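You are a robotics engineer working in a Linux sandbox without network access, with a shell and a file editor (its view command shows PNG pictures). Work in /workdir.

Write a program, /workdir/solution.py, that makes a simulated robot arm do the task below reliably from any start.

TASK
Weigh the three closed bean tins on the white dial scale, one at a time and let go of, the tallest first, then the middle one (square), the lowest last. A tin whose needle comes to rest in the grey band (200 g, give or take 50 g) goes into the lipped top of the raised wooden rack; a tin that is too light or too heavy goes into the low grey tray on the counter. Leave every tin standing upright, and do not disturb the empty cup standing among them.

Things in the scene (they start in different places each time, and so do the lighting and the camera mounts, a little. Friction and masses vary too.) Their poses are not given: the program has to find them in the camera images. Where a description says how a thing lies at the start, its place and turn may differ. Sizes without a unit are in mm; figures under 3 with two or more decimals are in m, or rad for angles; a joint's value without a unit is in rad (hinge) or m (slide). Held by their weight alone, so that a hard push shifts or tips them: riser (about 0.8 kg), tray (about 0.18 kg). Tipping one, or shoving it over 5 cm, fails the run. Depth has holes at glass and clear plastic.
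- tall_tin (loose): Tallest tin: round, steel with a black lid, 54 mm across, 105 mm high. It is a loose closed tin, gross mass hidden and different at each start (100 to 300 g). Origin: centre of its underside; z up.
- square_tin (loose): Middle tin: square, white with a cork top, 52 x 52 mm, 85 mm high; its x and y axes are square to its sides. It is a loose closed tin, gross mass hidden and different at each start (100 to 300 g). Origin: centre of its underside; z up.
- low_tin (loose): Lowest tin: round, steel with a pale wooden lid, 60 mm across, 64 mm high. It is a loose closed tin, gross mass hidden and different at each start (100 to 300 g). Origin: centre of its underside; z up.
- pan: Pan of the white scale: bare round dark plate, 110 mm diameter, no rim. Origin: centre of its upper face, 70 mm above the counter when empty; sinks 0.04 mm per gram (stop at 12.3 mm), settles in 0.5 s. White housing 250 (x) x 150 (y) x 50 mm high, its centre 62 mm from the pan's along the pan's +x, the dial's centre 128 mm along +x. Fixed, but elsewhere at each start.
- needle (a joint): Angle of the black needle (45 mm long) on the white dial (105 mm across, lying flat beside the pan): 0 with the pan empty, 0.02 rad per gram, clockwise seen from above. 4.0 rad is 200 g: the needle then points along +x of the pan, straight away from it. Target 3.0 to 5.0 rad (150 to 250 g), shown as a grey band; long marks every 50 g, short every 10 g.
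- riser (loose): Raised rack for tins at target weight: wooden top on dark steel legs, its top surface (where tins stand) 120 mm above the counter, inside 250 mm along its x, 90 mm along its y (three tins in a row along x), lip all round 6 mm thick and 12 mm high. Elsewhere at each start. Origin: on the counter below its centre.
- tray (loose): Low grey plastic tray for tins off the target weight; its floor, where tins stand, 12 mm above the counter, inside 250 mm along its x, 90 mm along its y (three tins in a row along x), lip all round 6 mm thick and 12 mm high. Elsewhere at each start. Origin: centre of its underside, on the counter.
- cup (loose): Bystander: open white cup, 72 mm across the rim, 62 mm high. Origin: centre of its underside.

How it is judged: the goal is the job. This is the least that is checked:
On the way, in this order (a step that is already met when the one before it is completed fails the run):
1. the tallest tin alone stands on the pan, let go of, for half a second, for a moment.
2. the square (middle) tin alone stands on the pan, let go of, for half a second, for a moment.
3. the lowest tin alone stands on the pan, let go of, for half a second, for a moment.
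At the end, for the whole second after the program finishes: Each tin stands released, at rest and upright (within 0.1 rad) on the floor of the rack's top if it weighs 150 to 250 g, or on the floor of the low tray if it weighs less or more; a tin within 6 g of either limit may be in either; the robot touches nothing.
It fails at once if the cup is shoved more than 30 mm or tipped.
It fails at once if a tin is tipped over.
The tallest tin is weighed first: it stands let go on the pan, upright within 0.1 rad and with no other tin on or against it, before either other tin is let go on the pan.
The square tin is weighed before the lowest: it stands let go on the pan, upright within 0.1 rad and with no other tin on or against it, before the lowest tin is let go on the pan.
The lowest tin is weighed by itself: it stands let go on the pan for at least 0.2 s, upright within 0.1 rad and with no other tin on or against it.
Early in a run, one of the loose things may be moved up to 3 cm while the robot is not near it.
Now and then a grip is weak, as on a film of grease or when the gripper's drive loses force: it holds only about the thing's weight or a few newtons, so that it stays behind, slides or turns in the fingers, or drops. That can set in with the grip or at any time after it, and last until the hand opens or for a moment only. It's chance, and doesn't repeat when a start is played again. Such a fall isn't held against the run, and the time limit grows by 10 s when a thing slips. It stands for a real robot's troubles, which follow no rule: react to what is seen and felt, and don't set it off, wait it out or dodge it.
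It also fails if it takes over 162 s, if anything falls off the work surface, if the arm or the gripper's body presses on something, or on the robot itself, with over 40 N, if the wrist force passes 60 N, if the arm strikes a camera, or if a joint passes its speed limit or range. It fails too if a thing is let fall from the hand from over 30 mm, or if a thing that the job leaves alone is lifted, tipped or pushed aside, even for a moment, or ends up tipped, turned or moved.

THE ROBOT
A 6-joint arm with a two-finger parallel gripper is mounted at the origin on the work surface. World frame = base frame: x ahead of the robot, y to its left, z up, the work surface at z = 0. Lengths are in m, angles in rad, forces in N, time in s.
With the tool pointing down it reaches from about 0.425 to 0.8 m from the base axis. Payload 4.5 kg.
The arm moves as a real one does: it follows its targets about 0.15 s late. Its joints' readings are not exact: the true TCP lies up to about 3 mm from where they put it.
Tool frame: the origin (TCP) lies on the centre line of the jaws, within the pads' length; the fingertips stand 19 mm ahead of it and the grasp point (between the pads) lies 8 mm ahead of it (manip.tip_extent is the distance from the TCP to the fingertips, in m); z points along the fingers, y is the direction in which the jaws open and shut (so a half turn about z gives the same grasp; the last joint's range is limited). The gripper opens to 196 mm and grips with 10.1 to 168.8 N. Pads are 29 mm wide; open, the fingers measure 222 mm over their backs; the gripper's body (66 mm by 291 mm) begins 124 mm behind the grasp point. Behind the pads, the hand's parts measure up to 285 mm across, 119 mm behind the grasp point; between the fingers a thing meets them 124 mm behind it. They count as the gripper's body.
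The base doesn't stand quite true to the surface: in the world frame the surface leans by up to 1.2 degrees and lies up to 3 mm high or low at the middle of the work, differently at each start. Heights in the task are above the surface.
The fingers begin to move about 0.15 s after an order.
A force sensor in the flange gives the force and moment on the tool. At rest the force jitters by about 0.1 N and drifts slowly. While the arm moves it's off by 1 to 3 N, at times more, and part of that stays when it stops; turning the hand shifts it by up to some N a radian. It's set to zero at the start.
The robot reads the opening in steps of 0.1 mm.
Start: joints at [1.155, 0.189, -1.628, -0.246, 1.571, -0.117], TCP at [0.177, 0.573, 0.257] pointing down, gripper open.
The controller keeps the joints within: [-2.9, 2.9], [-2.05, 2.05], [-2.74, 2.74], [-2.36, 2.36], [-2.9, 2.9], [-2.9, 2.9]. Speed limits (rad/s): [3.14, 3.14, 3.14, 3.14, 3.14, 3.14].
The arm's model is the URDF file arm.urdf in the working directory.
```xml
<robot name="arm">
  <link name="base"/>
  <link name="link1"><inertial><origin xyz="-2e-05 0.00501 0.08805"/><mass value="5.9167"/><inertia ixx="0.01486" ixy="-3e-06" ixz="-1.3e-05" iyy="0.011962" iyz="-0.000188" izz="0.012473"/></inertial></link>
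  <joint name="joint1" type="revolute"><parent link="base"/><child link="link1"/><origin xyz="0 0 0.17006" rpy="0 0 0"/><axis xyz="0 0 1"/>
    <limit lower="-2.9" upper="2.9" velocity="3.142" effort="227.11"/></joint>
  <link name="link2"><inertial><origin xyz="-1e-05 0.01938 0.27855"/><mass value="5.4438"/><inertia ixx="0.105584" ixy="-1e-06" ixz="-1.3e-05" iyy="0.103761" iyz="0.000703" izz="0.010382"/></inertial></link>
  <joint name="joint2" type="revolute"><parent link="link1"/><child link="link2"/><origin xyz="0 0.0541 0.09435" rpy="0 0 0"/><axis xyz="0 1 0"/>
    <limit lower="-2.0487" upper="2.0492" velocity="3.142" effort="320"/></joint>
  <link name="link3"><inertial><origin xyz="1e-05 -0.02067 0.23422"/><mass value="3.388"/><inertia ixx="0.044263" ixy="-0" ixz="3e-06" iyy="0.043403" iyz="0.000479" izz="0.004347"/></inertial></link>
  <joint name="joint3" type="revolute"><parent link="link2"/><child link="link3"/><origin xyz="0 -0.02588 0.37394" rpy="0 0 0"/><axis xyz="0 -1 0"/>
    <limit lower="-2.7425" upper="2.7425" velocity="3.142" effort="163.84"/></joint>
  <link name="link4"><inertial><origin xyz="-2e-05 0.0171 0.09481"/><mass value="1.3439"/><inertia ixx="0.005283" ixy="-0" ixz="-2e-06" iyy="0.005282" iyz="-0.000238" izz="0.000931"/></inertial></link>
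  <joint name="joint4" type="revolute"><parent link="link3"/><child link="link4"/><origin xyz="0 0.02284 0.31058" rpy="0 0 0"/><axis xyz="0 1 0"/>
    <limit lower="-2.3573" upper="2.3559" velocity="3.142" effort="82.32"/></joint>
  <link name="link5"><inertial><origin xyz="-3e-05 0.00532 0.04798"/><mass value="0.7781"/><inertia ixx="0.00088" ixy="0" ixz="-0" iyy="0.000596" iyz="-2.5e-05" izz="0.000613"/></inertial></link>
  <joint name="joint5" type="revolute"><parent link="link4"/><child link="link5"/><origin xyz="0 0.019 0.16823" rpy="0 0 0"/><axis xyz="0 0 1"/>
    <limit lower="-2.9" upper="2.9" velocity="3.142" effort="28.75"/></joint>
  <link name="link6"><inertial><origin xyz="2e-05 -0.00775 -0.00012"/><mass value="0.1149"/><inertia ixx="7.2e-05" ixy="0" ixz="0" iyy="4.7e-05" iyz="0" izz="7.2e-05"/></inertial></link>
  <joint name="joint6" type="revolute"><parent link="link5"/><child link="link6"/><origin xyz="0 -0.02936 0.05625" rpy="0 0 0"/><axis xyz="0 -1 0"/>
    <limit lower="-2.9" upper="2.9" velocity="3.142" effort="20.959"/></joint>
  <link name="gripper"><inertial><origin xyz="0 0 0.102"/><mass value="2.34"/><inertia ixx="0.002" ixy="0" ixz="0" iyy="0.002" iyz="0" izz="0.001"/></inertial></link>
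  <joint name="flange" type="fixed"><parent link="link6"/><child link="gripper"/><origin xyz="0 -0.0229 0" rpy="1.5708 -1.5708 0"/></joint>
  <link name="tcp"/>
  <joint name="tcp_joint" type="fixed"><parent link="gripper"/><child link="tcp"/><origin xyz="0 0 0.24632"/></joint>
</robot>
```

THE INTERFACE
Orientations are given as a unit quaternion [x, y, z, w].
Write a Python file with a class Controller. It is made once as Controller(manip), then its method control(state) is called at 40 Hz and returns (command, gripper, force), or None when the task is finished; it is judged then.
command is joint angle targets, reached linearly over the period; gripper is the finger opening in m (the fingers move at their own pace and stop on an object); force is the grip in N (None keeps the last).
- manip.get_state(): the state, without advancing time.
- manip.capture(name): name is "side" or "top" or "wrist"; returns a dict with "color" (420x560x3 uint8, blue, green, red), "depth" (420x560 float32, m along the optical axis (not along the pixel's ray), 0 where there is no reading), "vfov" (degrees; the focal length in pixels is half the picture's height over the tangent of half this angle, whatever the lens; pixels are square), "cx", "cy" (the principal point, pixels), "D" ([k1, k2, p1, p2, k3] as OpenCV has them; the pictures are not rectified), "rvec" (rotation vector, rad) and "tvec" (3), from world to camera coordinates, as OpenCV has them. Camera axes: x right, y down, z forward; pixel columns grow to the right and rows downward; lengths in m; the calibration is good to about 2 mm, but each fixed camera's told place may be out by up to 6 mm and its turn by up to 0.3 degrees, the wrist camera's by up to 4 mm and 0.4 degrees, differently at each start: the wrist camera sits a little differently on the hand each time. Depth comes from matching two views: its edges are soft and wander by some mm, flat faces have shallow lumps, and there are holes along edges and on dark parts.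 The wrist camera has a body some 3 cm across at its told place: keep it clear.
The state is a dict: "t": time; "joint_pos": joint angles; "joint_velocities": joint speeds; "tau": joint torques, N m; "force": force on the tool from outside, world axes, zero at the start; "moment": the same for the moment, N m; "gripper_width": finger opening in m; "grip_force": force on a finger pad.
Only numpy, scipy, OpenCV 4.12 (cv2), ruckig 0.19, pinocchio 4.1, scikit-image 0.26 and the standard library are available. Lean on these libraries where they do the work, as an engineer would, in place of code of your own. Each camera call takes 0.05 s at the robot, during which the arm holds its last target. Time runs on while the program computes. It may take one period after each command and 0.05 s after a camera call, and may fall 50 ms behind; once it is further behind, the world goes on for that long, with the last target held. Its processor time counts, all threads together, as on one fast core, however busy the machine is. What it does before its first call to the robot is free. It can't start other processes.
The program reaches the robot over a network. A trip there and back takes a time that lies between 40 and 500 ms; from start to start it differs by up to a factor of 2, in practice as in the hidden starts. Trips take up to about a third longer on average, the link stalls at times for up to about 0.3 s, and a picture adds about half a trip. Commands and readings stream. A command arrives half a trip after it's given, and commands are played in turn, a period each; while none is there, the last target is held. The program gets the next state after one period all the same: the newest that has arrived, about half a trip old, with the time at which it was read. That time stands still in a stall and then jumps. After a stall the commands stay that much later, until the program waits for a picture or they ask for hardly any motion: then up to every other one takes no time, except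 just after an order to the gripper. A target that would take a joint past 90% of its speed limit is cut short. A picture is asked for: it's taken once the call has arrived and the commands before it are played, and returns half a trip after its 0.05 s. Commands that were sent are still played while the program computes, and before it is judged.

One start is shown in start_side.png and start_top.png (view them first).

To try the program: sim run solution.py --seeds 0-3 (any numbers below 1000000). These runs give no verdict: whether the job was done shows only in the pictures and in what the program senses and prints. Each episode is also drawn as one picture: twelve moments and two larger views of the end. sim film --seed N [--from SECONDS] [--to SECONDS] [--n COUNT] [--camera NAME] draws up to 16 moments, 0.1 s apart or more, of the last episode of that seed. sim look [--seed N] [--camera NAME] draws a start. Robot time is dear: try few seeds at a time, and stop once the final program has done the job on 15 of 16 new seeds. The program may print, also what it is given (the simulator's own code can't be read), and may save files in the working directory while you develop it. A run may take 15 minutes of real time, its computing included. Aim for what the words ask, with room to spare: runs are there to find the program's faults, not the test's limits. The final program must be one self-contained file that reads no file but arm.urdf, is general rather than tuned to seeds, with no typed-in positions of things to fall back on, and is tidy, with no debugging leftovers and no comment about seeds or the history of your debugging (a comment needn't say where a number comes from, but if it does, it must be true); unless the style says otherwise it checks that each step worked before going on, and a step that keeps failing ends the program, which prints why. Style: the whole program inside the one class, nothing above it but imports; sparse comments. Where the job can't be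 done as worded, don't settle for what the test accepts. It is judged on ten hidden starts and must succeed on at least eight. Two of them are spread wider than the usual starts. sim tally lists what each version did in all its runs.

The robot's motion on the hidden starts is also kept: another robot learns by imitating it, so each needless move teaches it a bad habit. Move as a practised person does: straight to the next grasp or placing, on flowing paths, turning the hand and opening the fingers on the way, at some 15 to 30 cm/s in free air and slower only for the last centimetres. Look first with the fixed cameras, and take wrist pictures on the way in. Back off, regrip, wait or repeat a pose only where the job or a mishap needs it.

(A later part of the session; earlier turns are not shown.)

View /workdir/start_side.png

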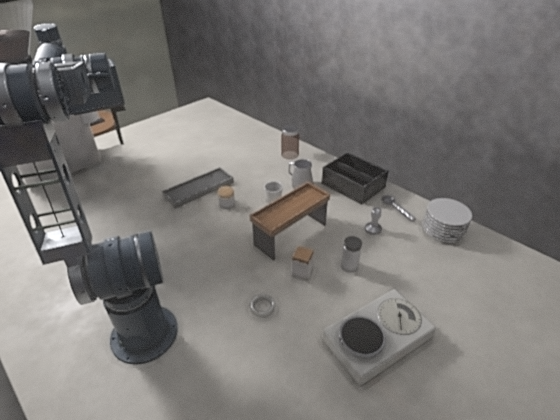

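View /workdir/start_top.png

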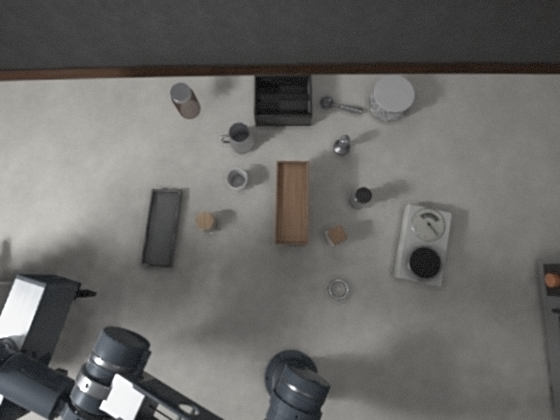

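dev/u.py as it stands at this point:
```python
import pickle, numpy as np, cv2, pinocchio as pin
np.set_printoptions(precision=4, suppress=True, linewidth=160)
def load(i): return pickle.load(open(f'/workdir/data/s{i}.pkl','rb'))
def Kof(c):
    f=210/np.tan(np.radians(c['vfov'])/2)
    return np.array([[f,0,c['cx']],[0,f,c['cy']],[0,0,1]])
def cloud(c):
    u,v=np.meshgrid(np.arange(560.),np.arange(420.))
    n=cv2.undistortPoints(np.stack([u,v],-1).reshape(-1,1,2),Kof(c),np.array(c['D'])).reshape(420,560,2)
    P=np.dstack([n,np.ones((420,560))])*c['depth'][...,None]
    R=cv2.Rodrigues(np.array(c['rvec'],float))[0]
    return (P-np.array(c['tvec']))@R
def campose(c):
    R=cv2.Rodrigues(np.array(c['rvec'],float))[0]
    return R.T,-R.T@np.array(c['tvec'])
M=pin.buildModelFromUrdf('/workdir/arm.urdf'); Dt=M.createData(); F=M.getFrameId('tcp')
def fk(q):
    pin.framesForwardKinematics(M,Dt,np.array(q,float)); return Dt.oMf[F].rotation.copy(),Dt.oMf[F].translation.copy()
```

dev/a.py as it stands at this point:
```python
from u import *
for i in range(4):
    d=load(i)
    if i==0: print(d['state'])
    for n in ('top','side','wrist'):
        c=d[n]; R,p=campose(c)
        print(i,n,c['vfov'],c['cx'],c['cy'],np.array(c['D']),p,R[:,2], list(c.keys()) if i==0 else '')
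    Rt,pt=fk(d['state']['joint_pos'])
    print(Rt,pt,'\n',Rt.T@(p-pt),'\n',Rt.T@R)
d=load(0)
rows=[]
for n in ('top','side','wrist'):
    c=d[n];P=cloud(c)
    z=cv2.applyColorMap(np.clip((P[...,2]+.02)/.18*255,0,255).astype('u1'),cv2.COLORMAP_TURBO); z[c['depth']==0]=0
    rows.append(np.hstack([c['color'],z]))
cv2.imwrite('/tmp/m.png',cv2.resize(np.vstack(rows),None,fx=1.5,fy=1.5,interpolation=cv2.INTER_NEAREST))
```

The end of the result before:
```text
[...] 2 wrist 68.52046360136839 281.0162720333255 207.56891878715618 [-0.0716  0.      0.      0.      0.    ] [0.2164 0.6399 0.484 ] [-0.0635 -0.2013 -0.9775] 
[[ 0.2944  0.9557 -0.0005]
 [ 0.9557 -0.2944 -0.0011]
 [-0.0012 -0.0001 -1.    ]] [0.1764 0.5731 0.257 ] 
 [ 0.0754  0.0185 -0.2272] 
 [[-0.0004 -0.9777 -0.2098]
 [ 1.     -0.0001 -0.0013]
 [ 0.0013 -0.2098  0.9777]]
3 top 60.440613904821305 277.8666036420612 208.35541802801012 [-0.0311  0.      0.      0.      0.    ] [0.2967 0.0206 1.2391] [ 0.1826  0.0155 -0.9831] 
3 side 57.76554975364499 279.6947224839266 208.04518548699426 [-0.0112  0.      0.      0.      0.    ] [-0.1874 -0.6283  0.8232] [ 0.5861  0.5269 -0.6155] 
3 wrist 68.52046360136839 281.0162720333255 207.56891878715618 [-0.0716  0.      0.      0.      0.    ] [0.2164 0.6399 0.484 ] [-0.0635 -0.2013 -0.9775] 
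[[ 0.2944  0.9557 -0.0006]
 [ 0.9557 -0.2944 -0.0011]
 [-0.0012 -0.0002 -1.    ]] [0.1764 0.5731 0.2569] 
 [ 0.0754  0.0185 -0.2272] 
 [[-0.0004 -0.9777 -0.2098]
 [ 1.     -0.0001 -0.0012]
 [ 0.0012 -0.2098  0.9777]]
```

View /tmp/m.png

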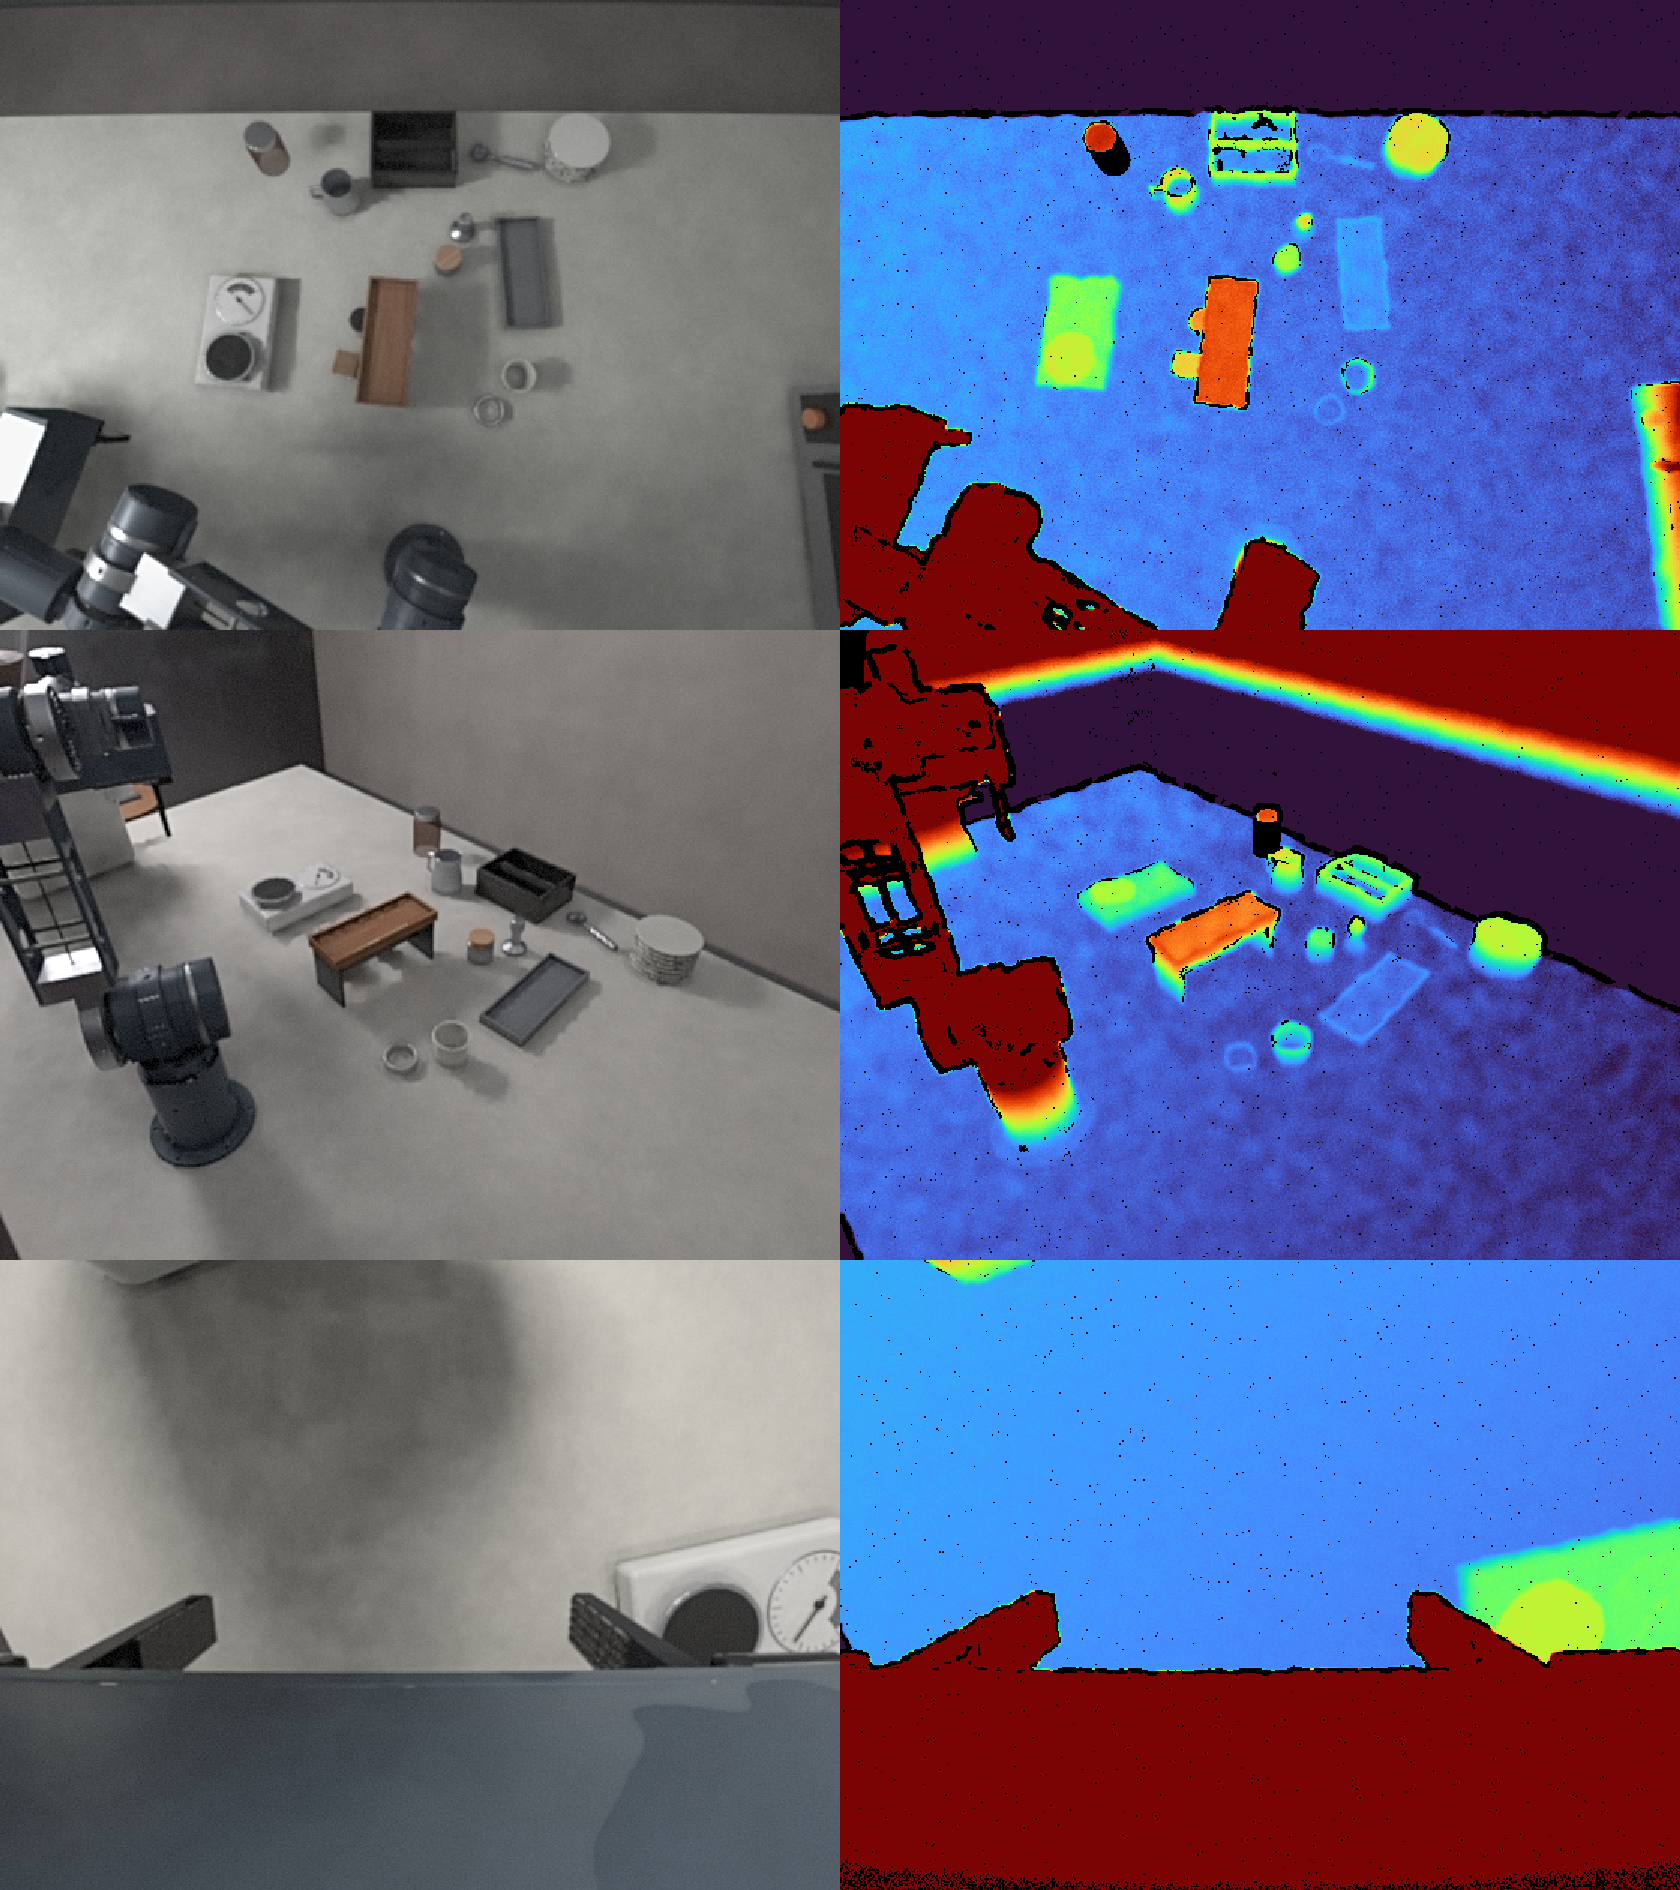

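```bash
cd /workdir/dev; cat > b.py <<'E'
from u import *
import sys
ims=[]
for i in range(12):
    d=load(i)
    c=d['top']['color'][70:330,120:470]
    c=cv2.resize(c,None,fx=1.8,fy=1.8,interpolation=cv2.INTER_CUBIC)
    c=np.clip(c*1.4,0,255).astype('u1')
    cv2.putText(c,str(i),(5,25),0,1,(0,0,255),2)
    ims.append(c)
cv2.imwrite('/tmp/m.png',np.vstack([np.hstack(ims[i:i+3]) for i in (0,3,6,9)]))
d=load(0)
a=cv2.resize(d['top']['color'][160:290,200:330],None,fx=6,fy=6,interpolation=cv2.INTER_CUBIC)
b=cv2.resize(d['side']['color'][150:280,185:315],None,fx=6,fy=6,interpolation=cv2.INTER_CUBIC)
cv2.imwrite('/tmp/m2.png',np.hstack([a,b]))
E
python3 b.py
```

View /tmp/m.png

View /tmp/m2.png

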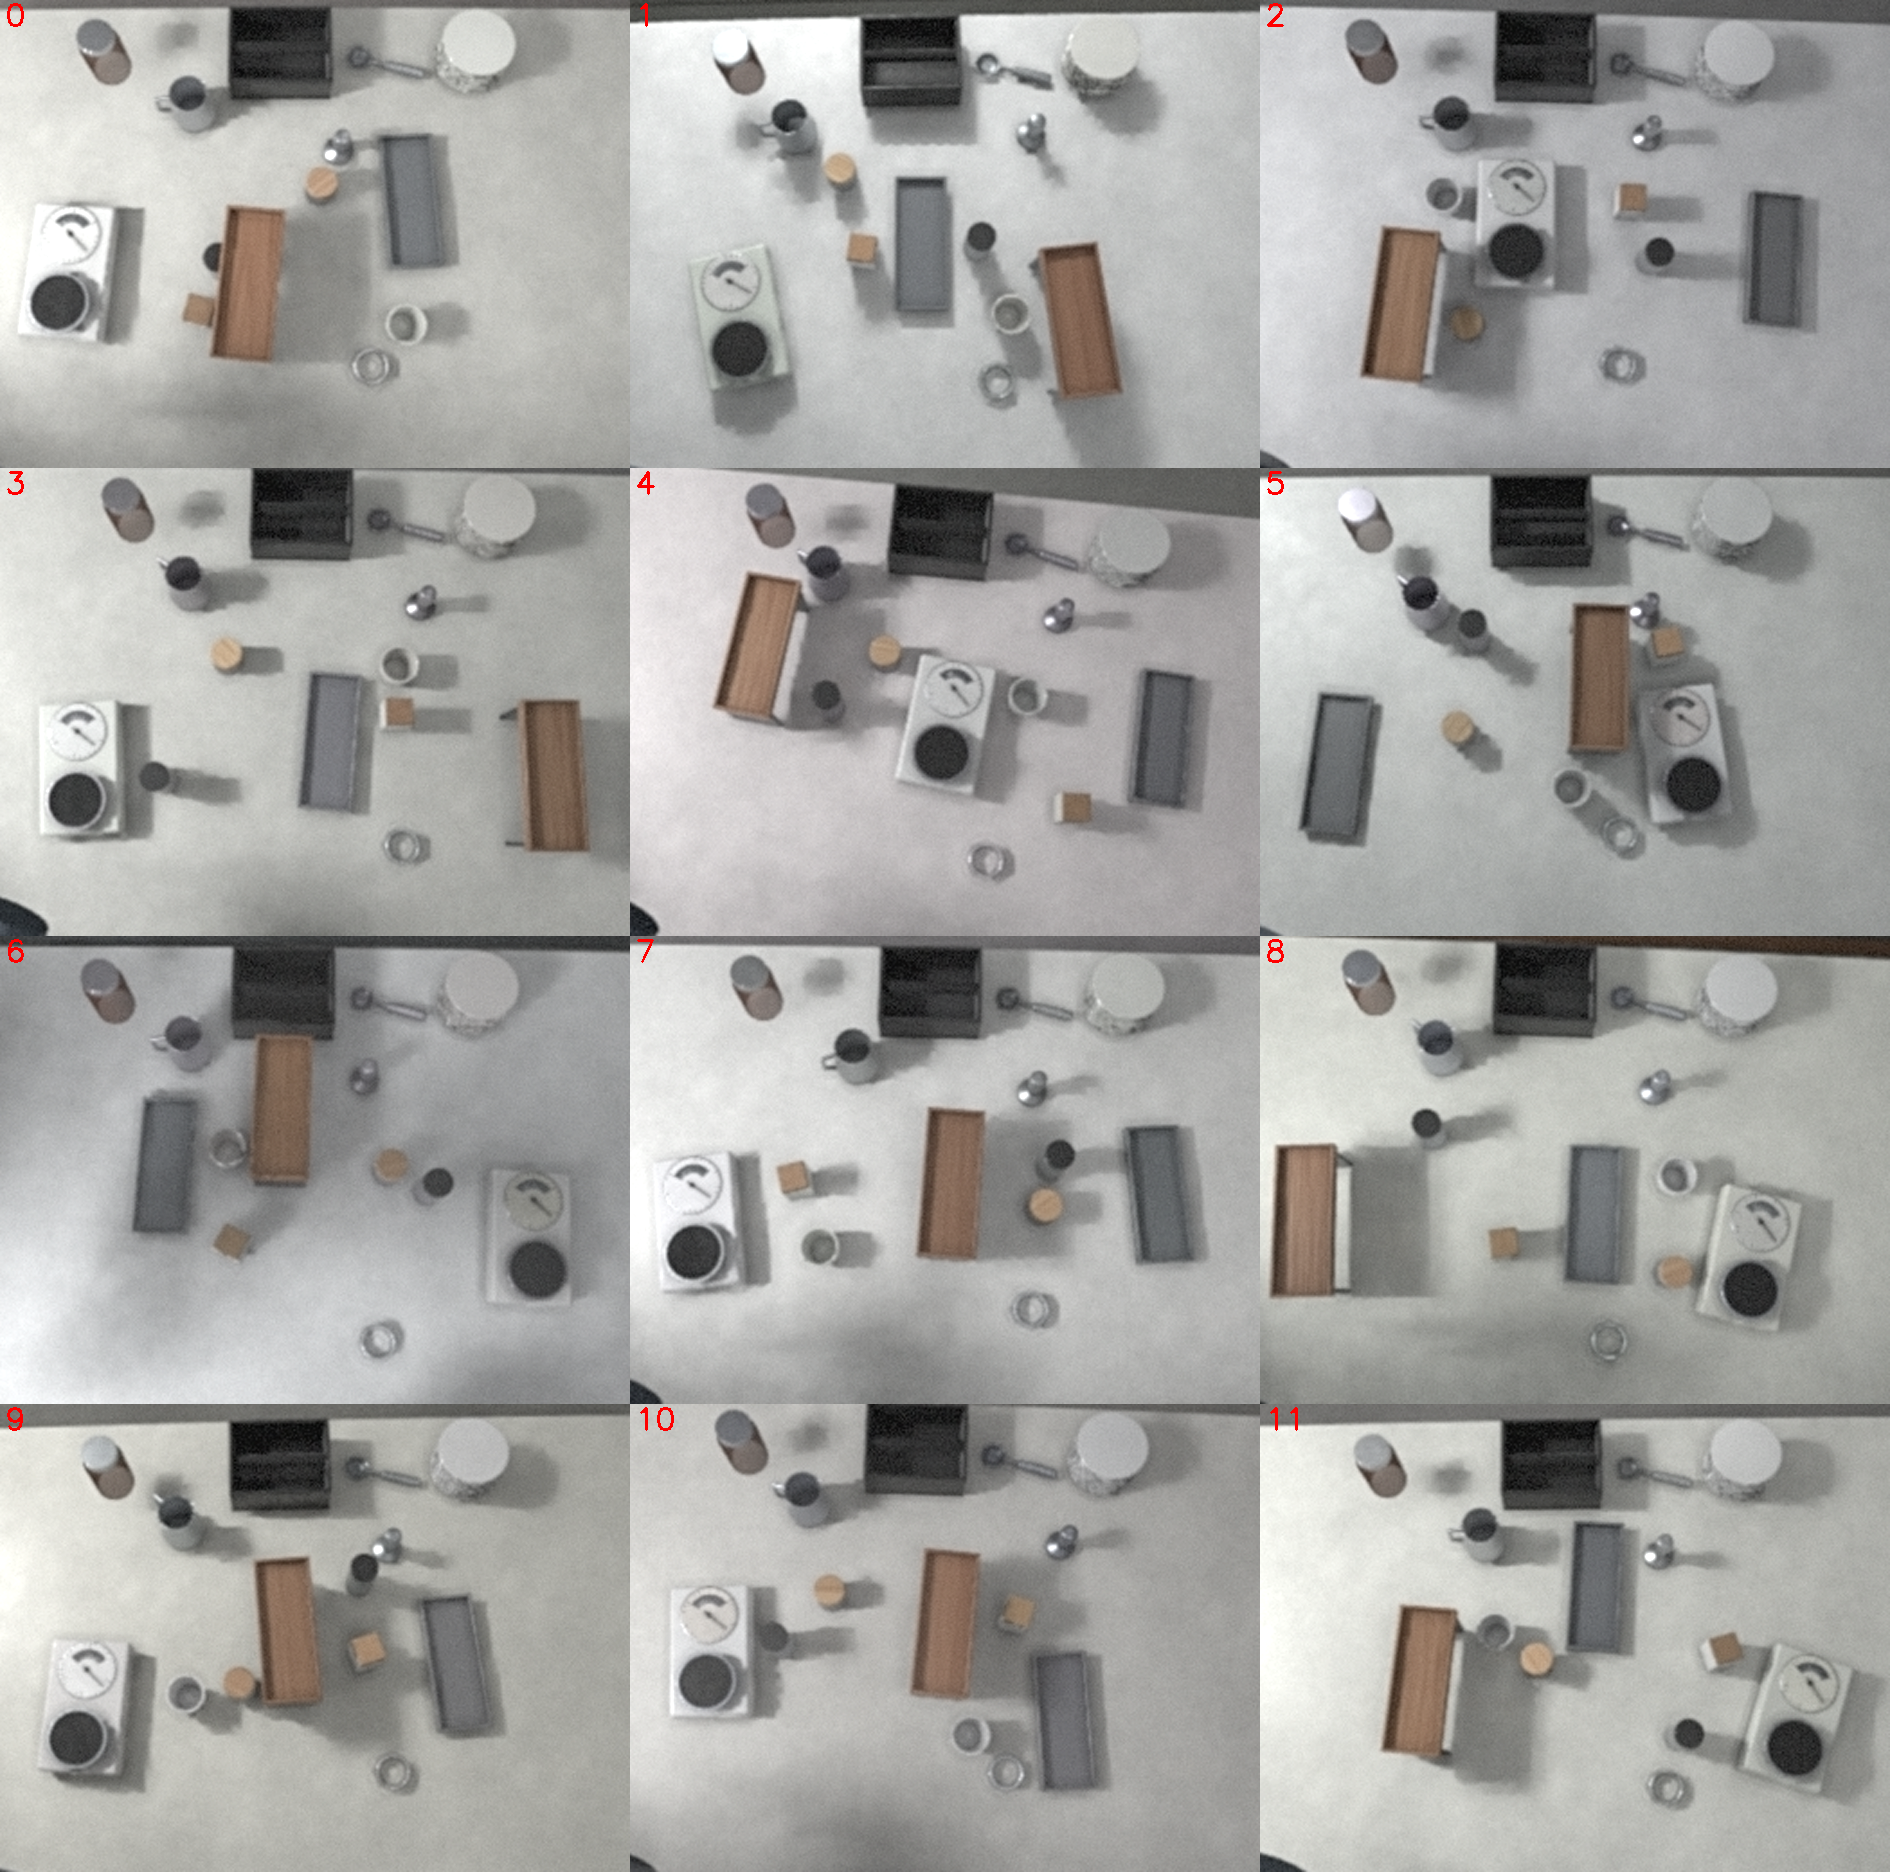

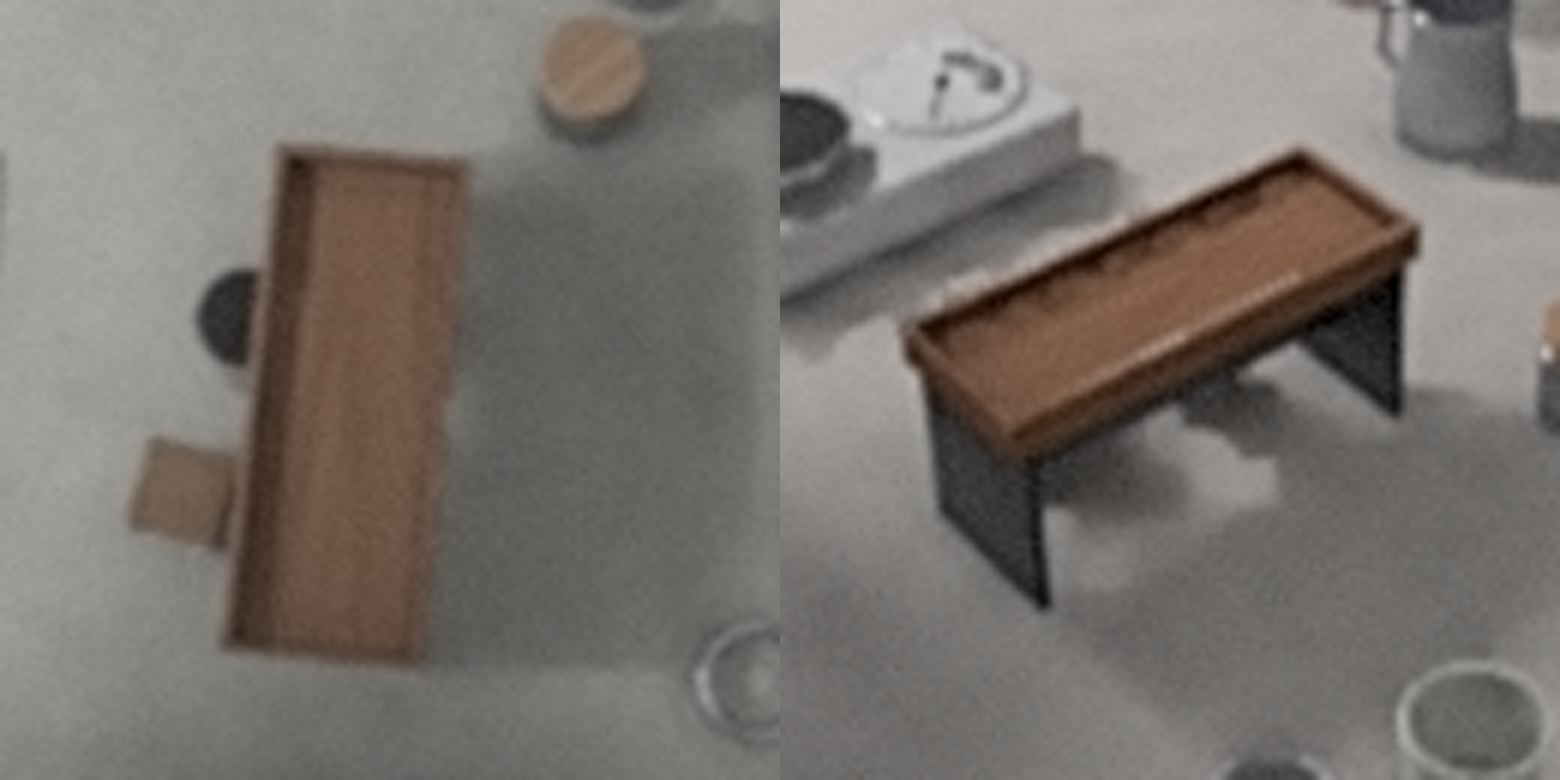

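```bash
cd /workdir; rm pics/*; for s in $(seq 12 47); do sim look --seed $s --camera top >/dev/null; done; python3 -c "
import cv2,numpy as np,glob
fs=sorted(glob.glob('pics/look_*.png'),key=lambda s:int(s[10:-4]))
ims=[]
for i,f in enumerate(fs):
    c=cv2.imread(f)[90:320,130:450]
    c=cv2.resize(c,None,fx=1.0,fy=1.0,interpolation=cv2.INTER_CUBIC)
    c=np.clip(c*1.4,0,255).astype('u1')
    cv2.putText(c,str(i+12),(5,25),0,.8,(0,0,255),2)
    ims.append(c)
cv2.imwrite('/tmp/m.png',np.vstack([np.hstack(ims[i:i+6]) for i in range(0,36,6)]))"
cd dev; cat > c.py <<'E'
from u import *
img=np.full((900,1800,3),255,'u1')
for i in range(12):
  d=load(i); Rt,pt=fk(d['state']['joint_pos'])
  for n,col in (('wrist',(0,0,255)),('side',(255,0,0)),('top',(0,160,0))):
    if n=='wrist' and i>0: continue
    P=(cloud(d[n])[d[n]['depth']>0]-pt)@Rt
    P=P[(abs(P[:,0])<.12)&(abs(P[:,1])<.18)&(P[:,2]>-.25)&(P[:,2]<.04)]
    img[((P[:,2]+.25)*3000).astype(int),((P[:,1]+.18)*3000).astype(int)]=col
    img[((P[:,2]+.25)*3000).astype(int),((P[:,0]+.12)*3000).astype(int)+1080]=col
for z in range(-240,40,20): cv2.line(img,(0,(z+250)*3),(1800,(z+250)*3),(200,200,200)); cv2.putText(img,str(z),(0,(z+250)*3),0,.5,(0,0,0))
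for y in range(-160,180,20): cv2.line(img,((y+180)*3,0),((y+180)*3,900),(200,200,200)); cv2.putText(img,str(y),((y+180)*3,890),0,.4,(0,0,0))
for y in range(-100,120,20): cv2.line(img,((y+120)*3+1080,0),((y+120)*3+1080,900),(200,200,200)); cv2.putText(img,str(y),((y+120)*3+1080,890),0,.4,(0,0,0))
cv2.imwrite('/tmp/m2.png',img)
E
python3 c.py
```

View /tmp/m.png

View /tmp/m2.png

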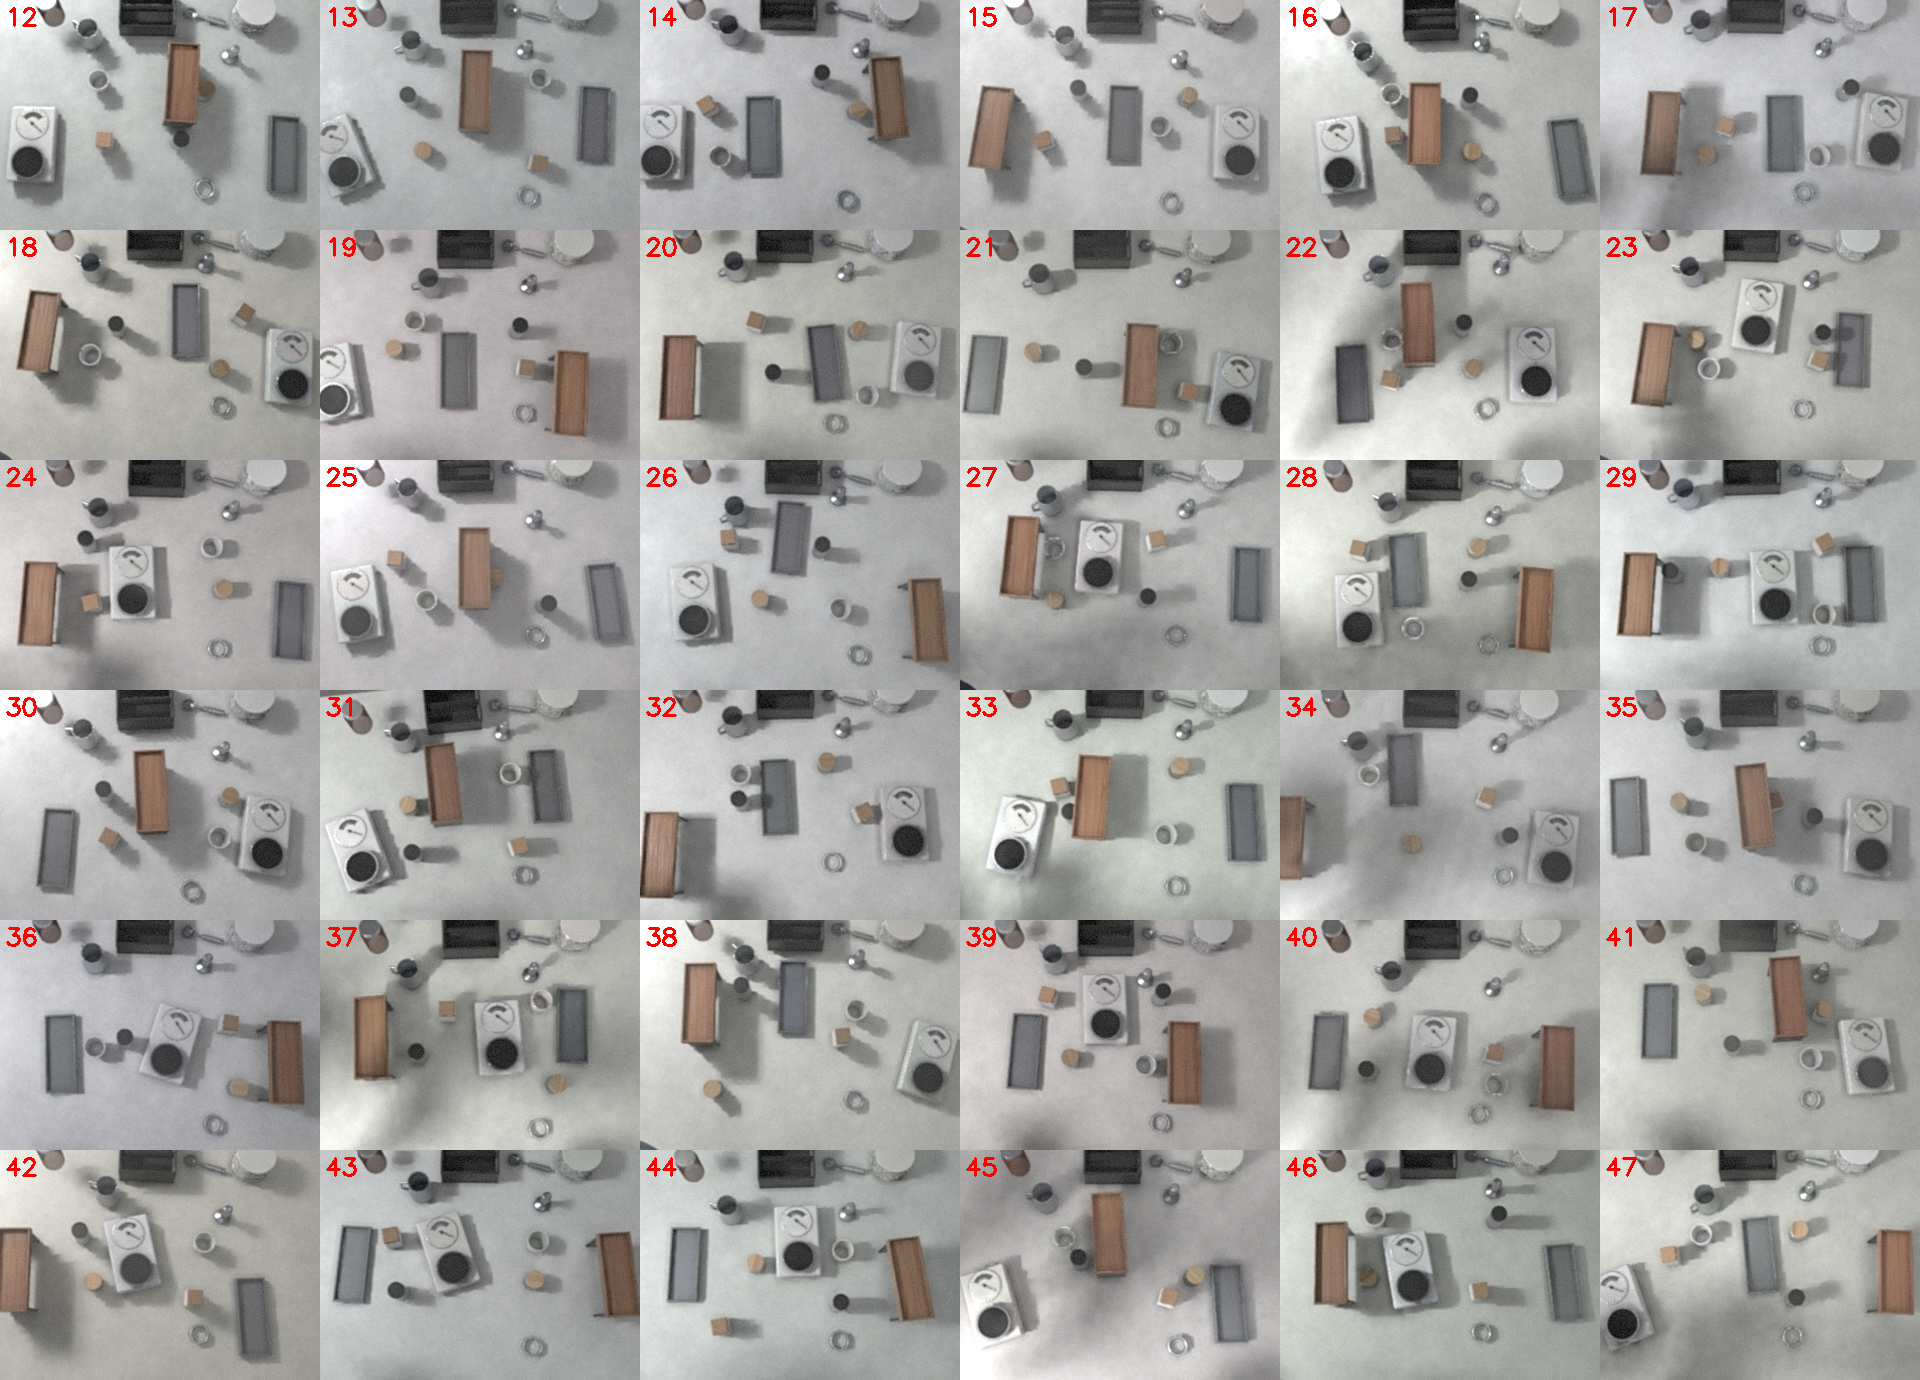

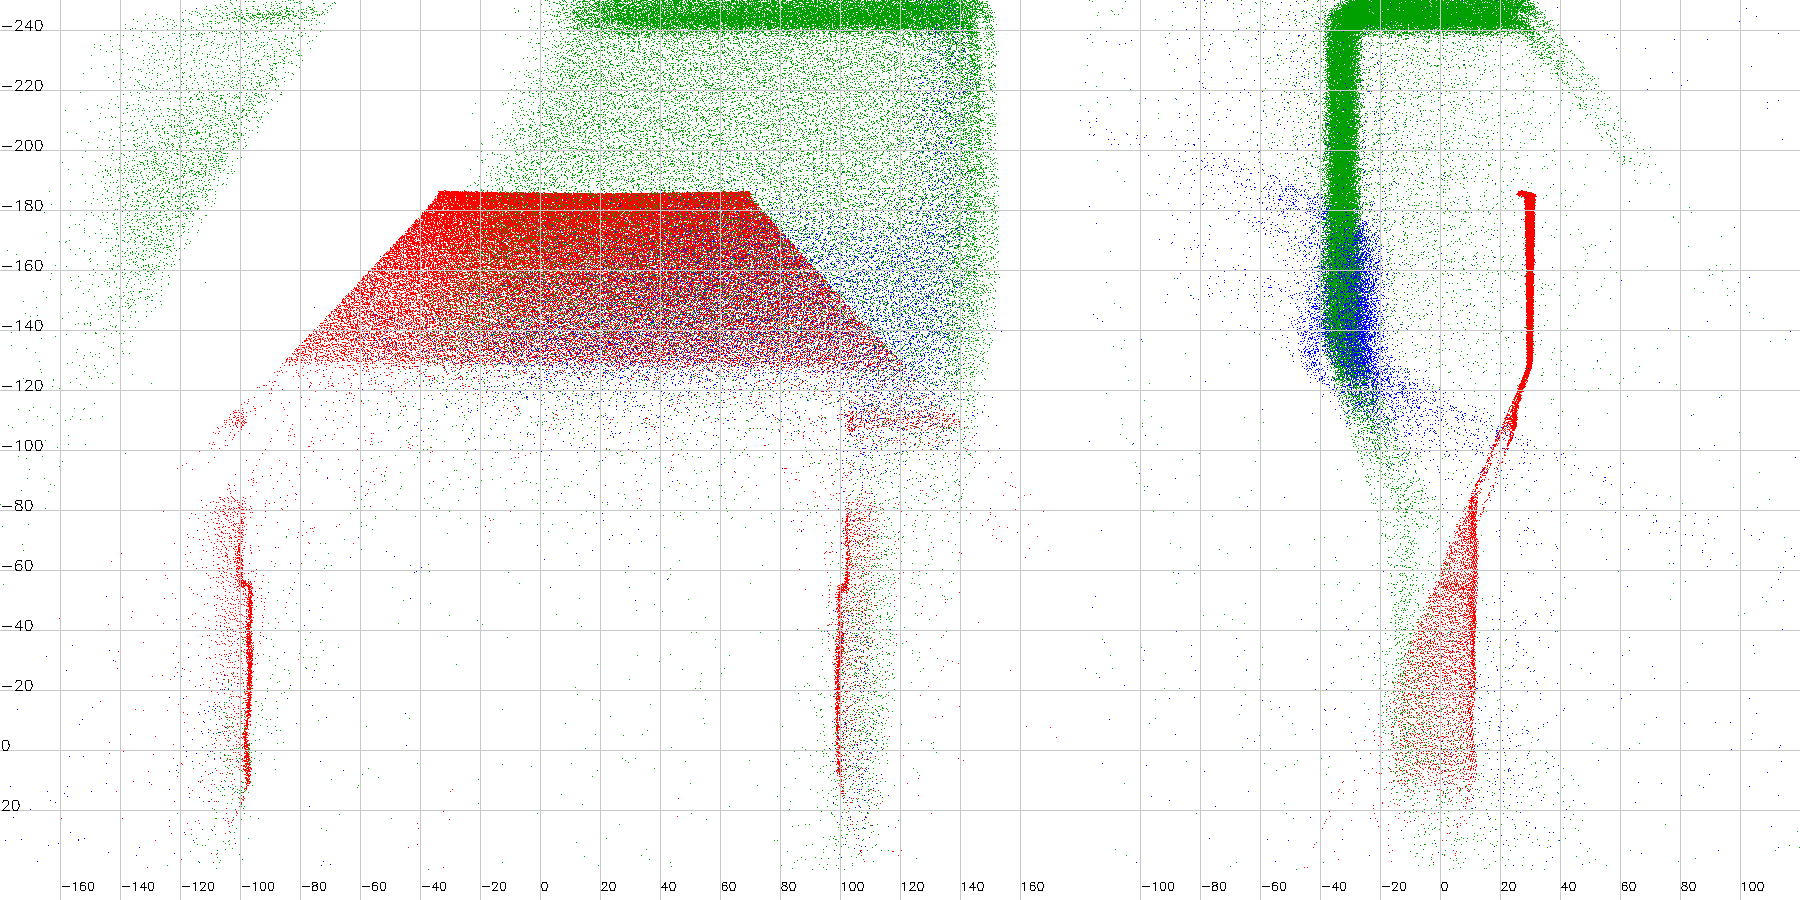

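```bash
cd /workdir/dev; cat > d.py <<'E'
from u import *
def plane(P):
    P=P[::4,::4].reshape(-1,3); P=P[(abs(P[:,2])<.04)&(P[:,0]>.15)&(P[:,0]<.85)&(abs(P[:,1])<.6)]
    A=np.c_[P[:,:2],np.ones(len(P))]; k=np.ones(len(P),bool)
    for tol in (.015,.008,.005,.005):
        w=np.linalg.lstsq(A[k],P[k,2],rcond=None)[0]; k=abs(A@w-P[:,2])<tol
    return w,np.std((A@w-P[:,2])[k])
rows=[]
for i in range(12):
    d=load(i); 
    P=cloud(d['top']); w,s=plane(P); w2,s2=plane(cloud(d['side']))
    print(i,w[:2],round(w@[.55,0,1],4),round(s,4),'|',w2[:2],round(w2@[.55,0,1],4),round(s2,4))
    if i in (0,5,9):
        h=P[...,2]-P[...,0]*w[0]-P[...,1]*w[1]-w[2]
        z=cv2.applyColorMap(np.clip((h+.01)/.15*255,0,255).astype('u1'),cv2.COLORMAP_TURBO); z[d['top']['depth']==0]=0
        c=cv2.GaussianBlur(d['top']['color'].astype('f4'),(0,0),.7); ch=(c[...,2]-c[...,0])/(c[...,2]+c[...,0]+1)
        ch=cv2.applyColorMap(np.clip((ch+.1)/.6*255,0,255).astype('u1'),cv2.COLORMAP_TURBO)
        rows.append(np.hstack([a[110:290,120:420] for a in (d['top']['color'],z,ch)]))
cv2.imwrite('/tmp/m.png',cv2.resize(np.vstack(rows),None,fx=2.2,fy=2.2,interpolation=cv2.INTER_NEAREST))
d=load(0)
cv2.imwrite('/tmp/m2.png',cv2.resize(d['wrist']['color'][150:290,360:560],None,fx=5,fy=5,interpolation=cv2.INTER_CUBIC))
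E
python3 d.py
```

View /tmp/m.png

```text
0 [-0.0008  0.0126] 0.0057 0.0023 | [-0.0047  0.0122] -0.0028 0.0022
1 [-0.0189  0.004 ] 0.0025 0.0024 | [-0.0199 -0.004 ] -0.0102 0.0022
2 [0.0062 0.0138] 0.0033 0.0024 | [0.007  0.0142] 0.0012 0.0022
3 [0.0195 0.0023] -0.0007 0.0024 | [ 0.0189 -0.0005] -0.007 0.0023
4 [-0.0133 -0.0045] 0.0008 0.0024 | [-0.0149 -0.0024] -0.0036 0.0022
5 [-0.001   0.0171] -0.0034 0.0024 | [0.     0.0184] 0.0015 0.0022
6 [-0.0138 -0.001 ] 0.0039 0.0024 | [-0.0115  0.0011] 0.0012 0.0023
7 [0.0127 0.0159] -0.0033 0.0024 | [0.0081 0.0143] -0.0017 0.0022
8 [-0.0075 -0.0018] 0.0001 0.0024 | [-0.0116 -0.006 ] -0.0033 0.0023
9 [-0.0134 -0.0075] 0.003 0.0024 | [-0.016  -0.0044] -0.0039 0.0022
10 [-0.0144  0.0113] -0.0066 0.0024 | [-0.0173  0.0101] -0.0004 0.0023
11 [ 0.0056 -0.0073] -0.0046 0.0024 | [ 0.0073 -0.0055] -0.0008 0.0023
```

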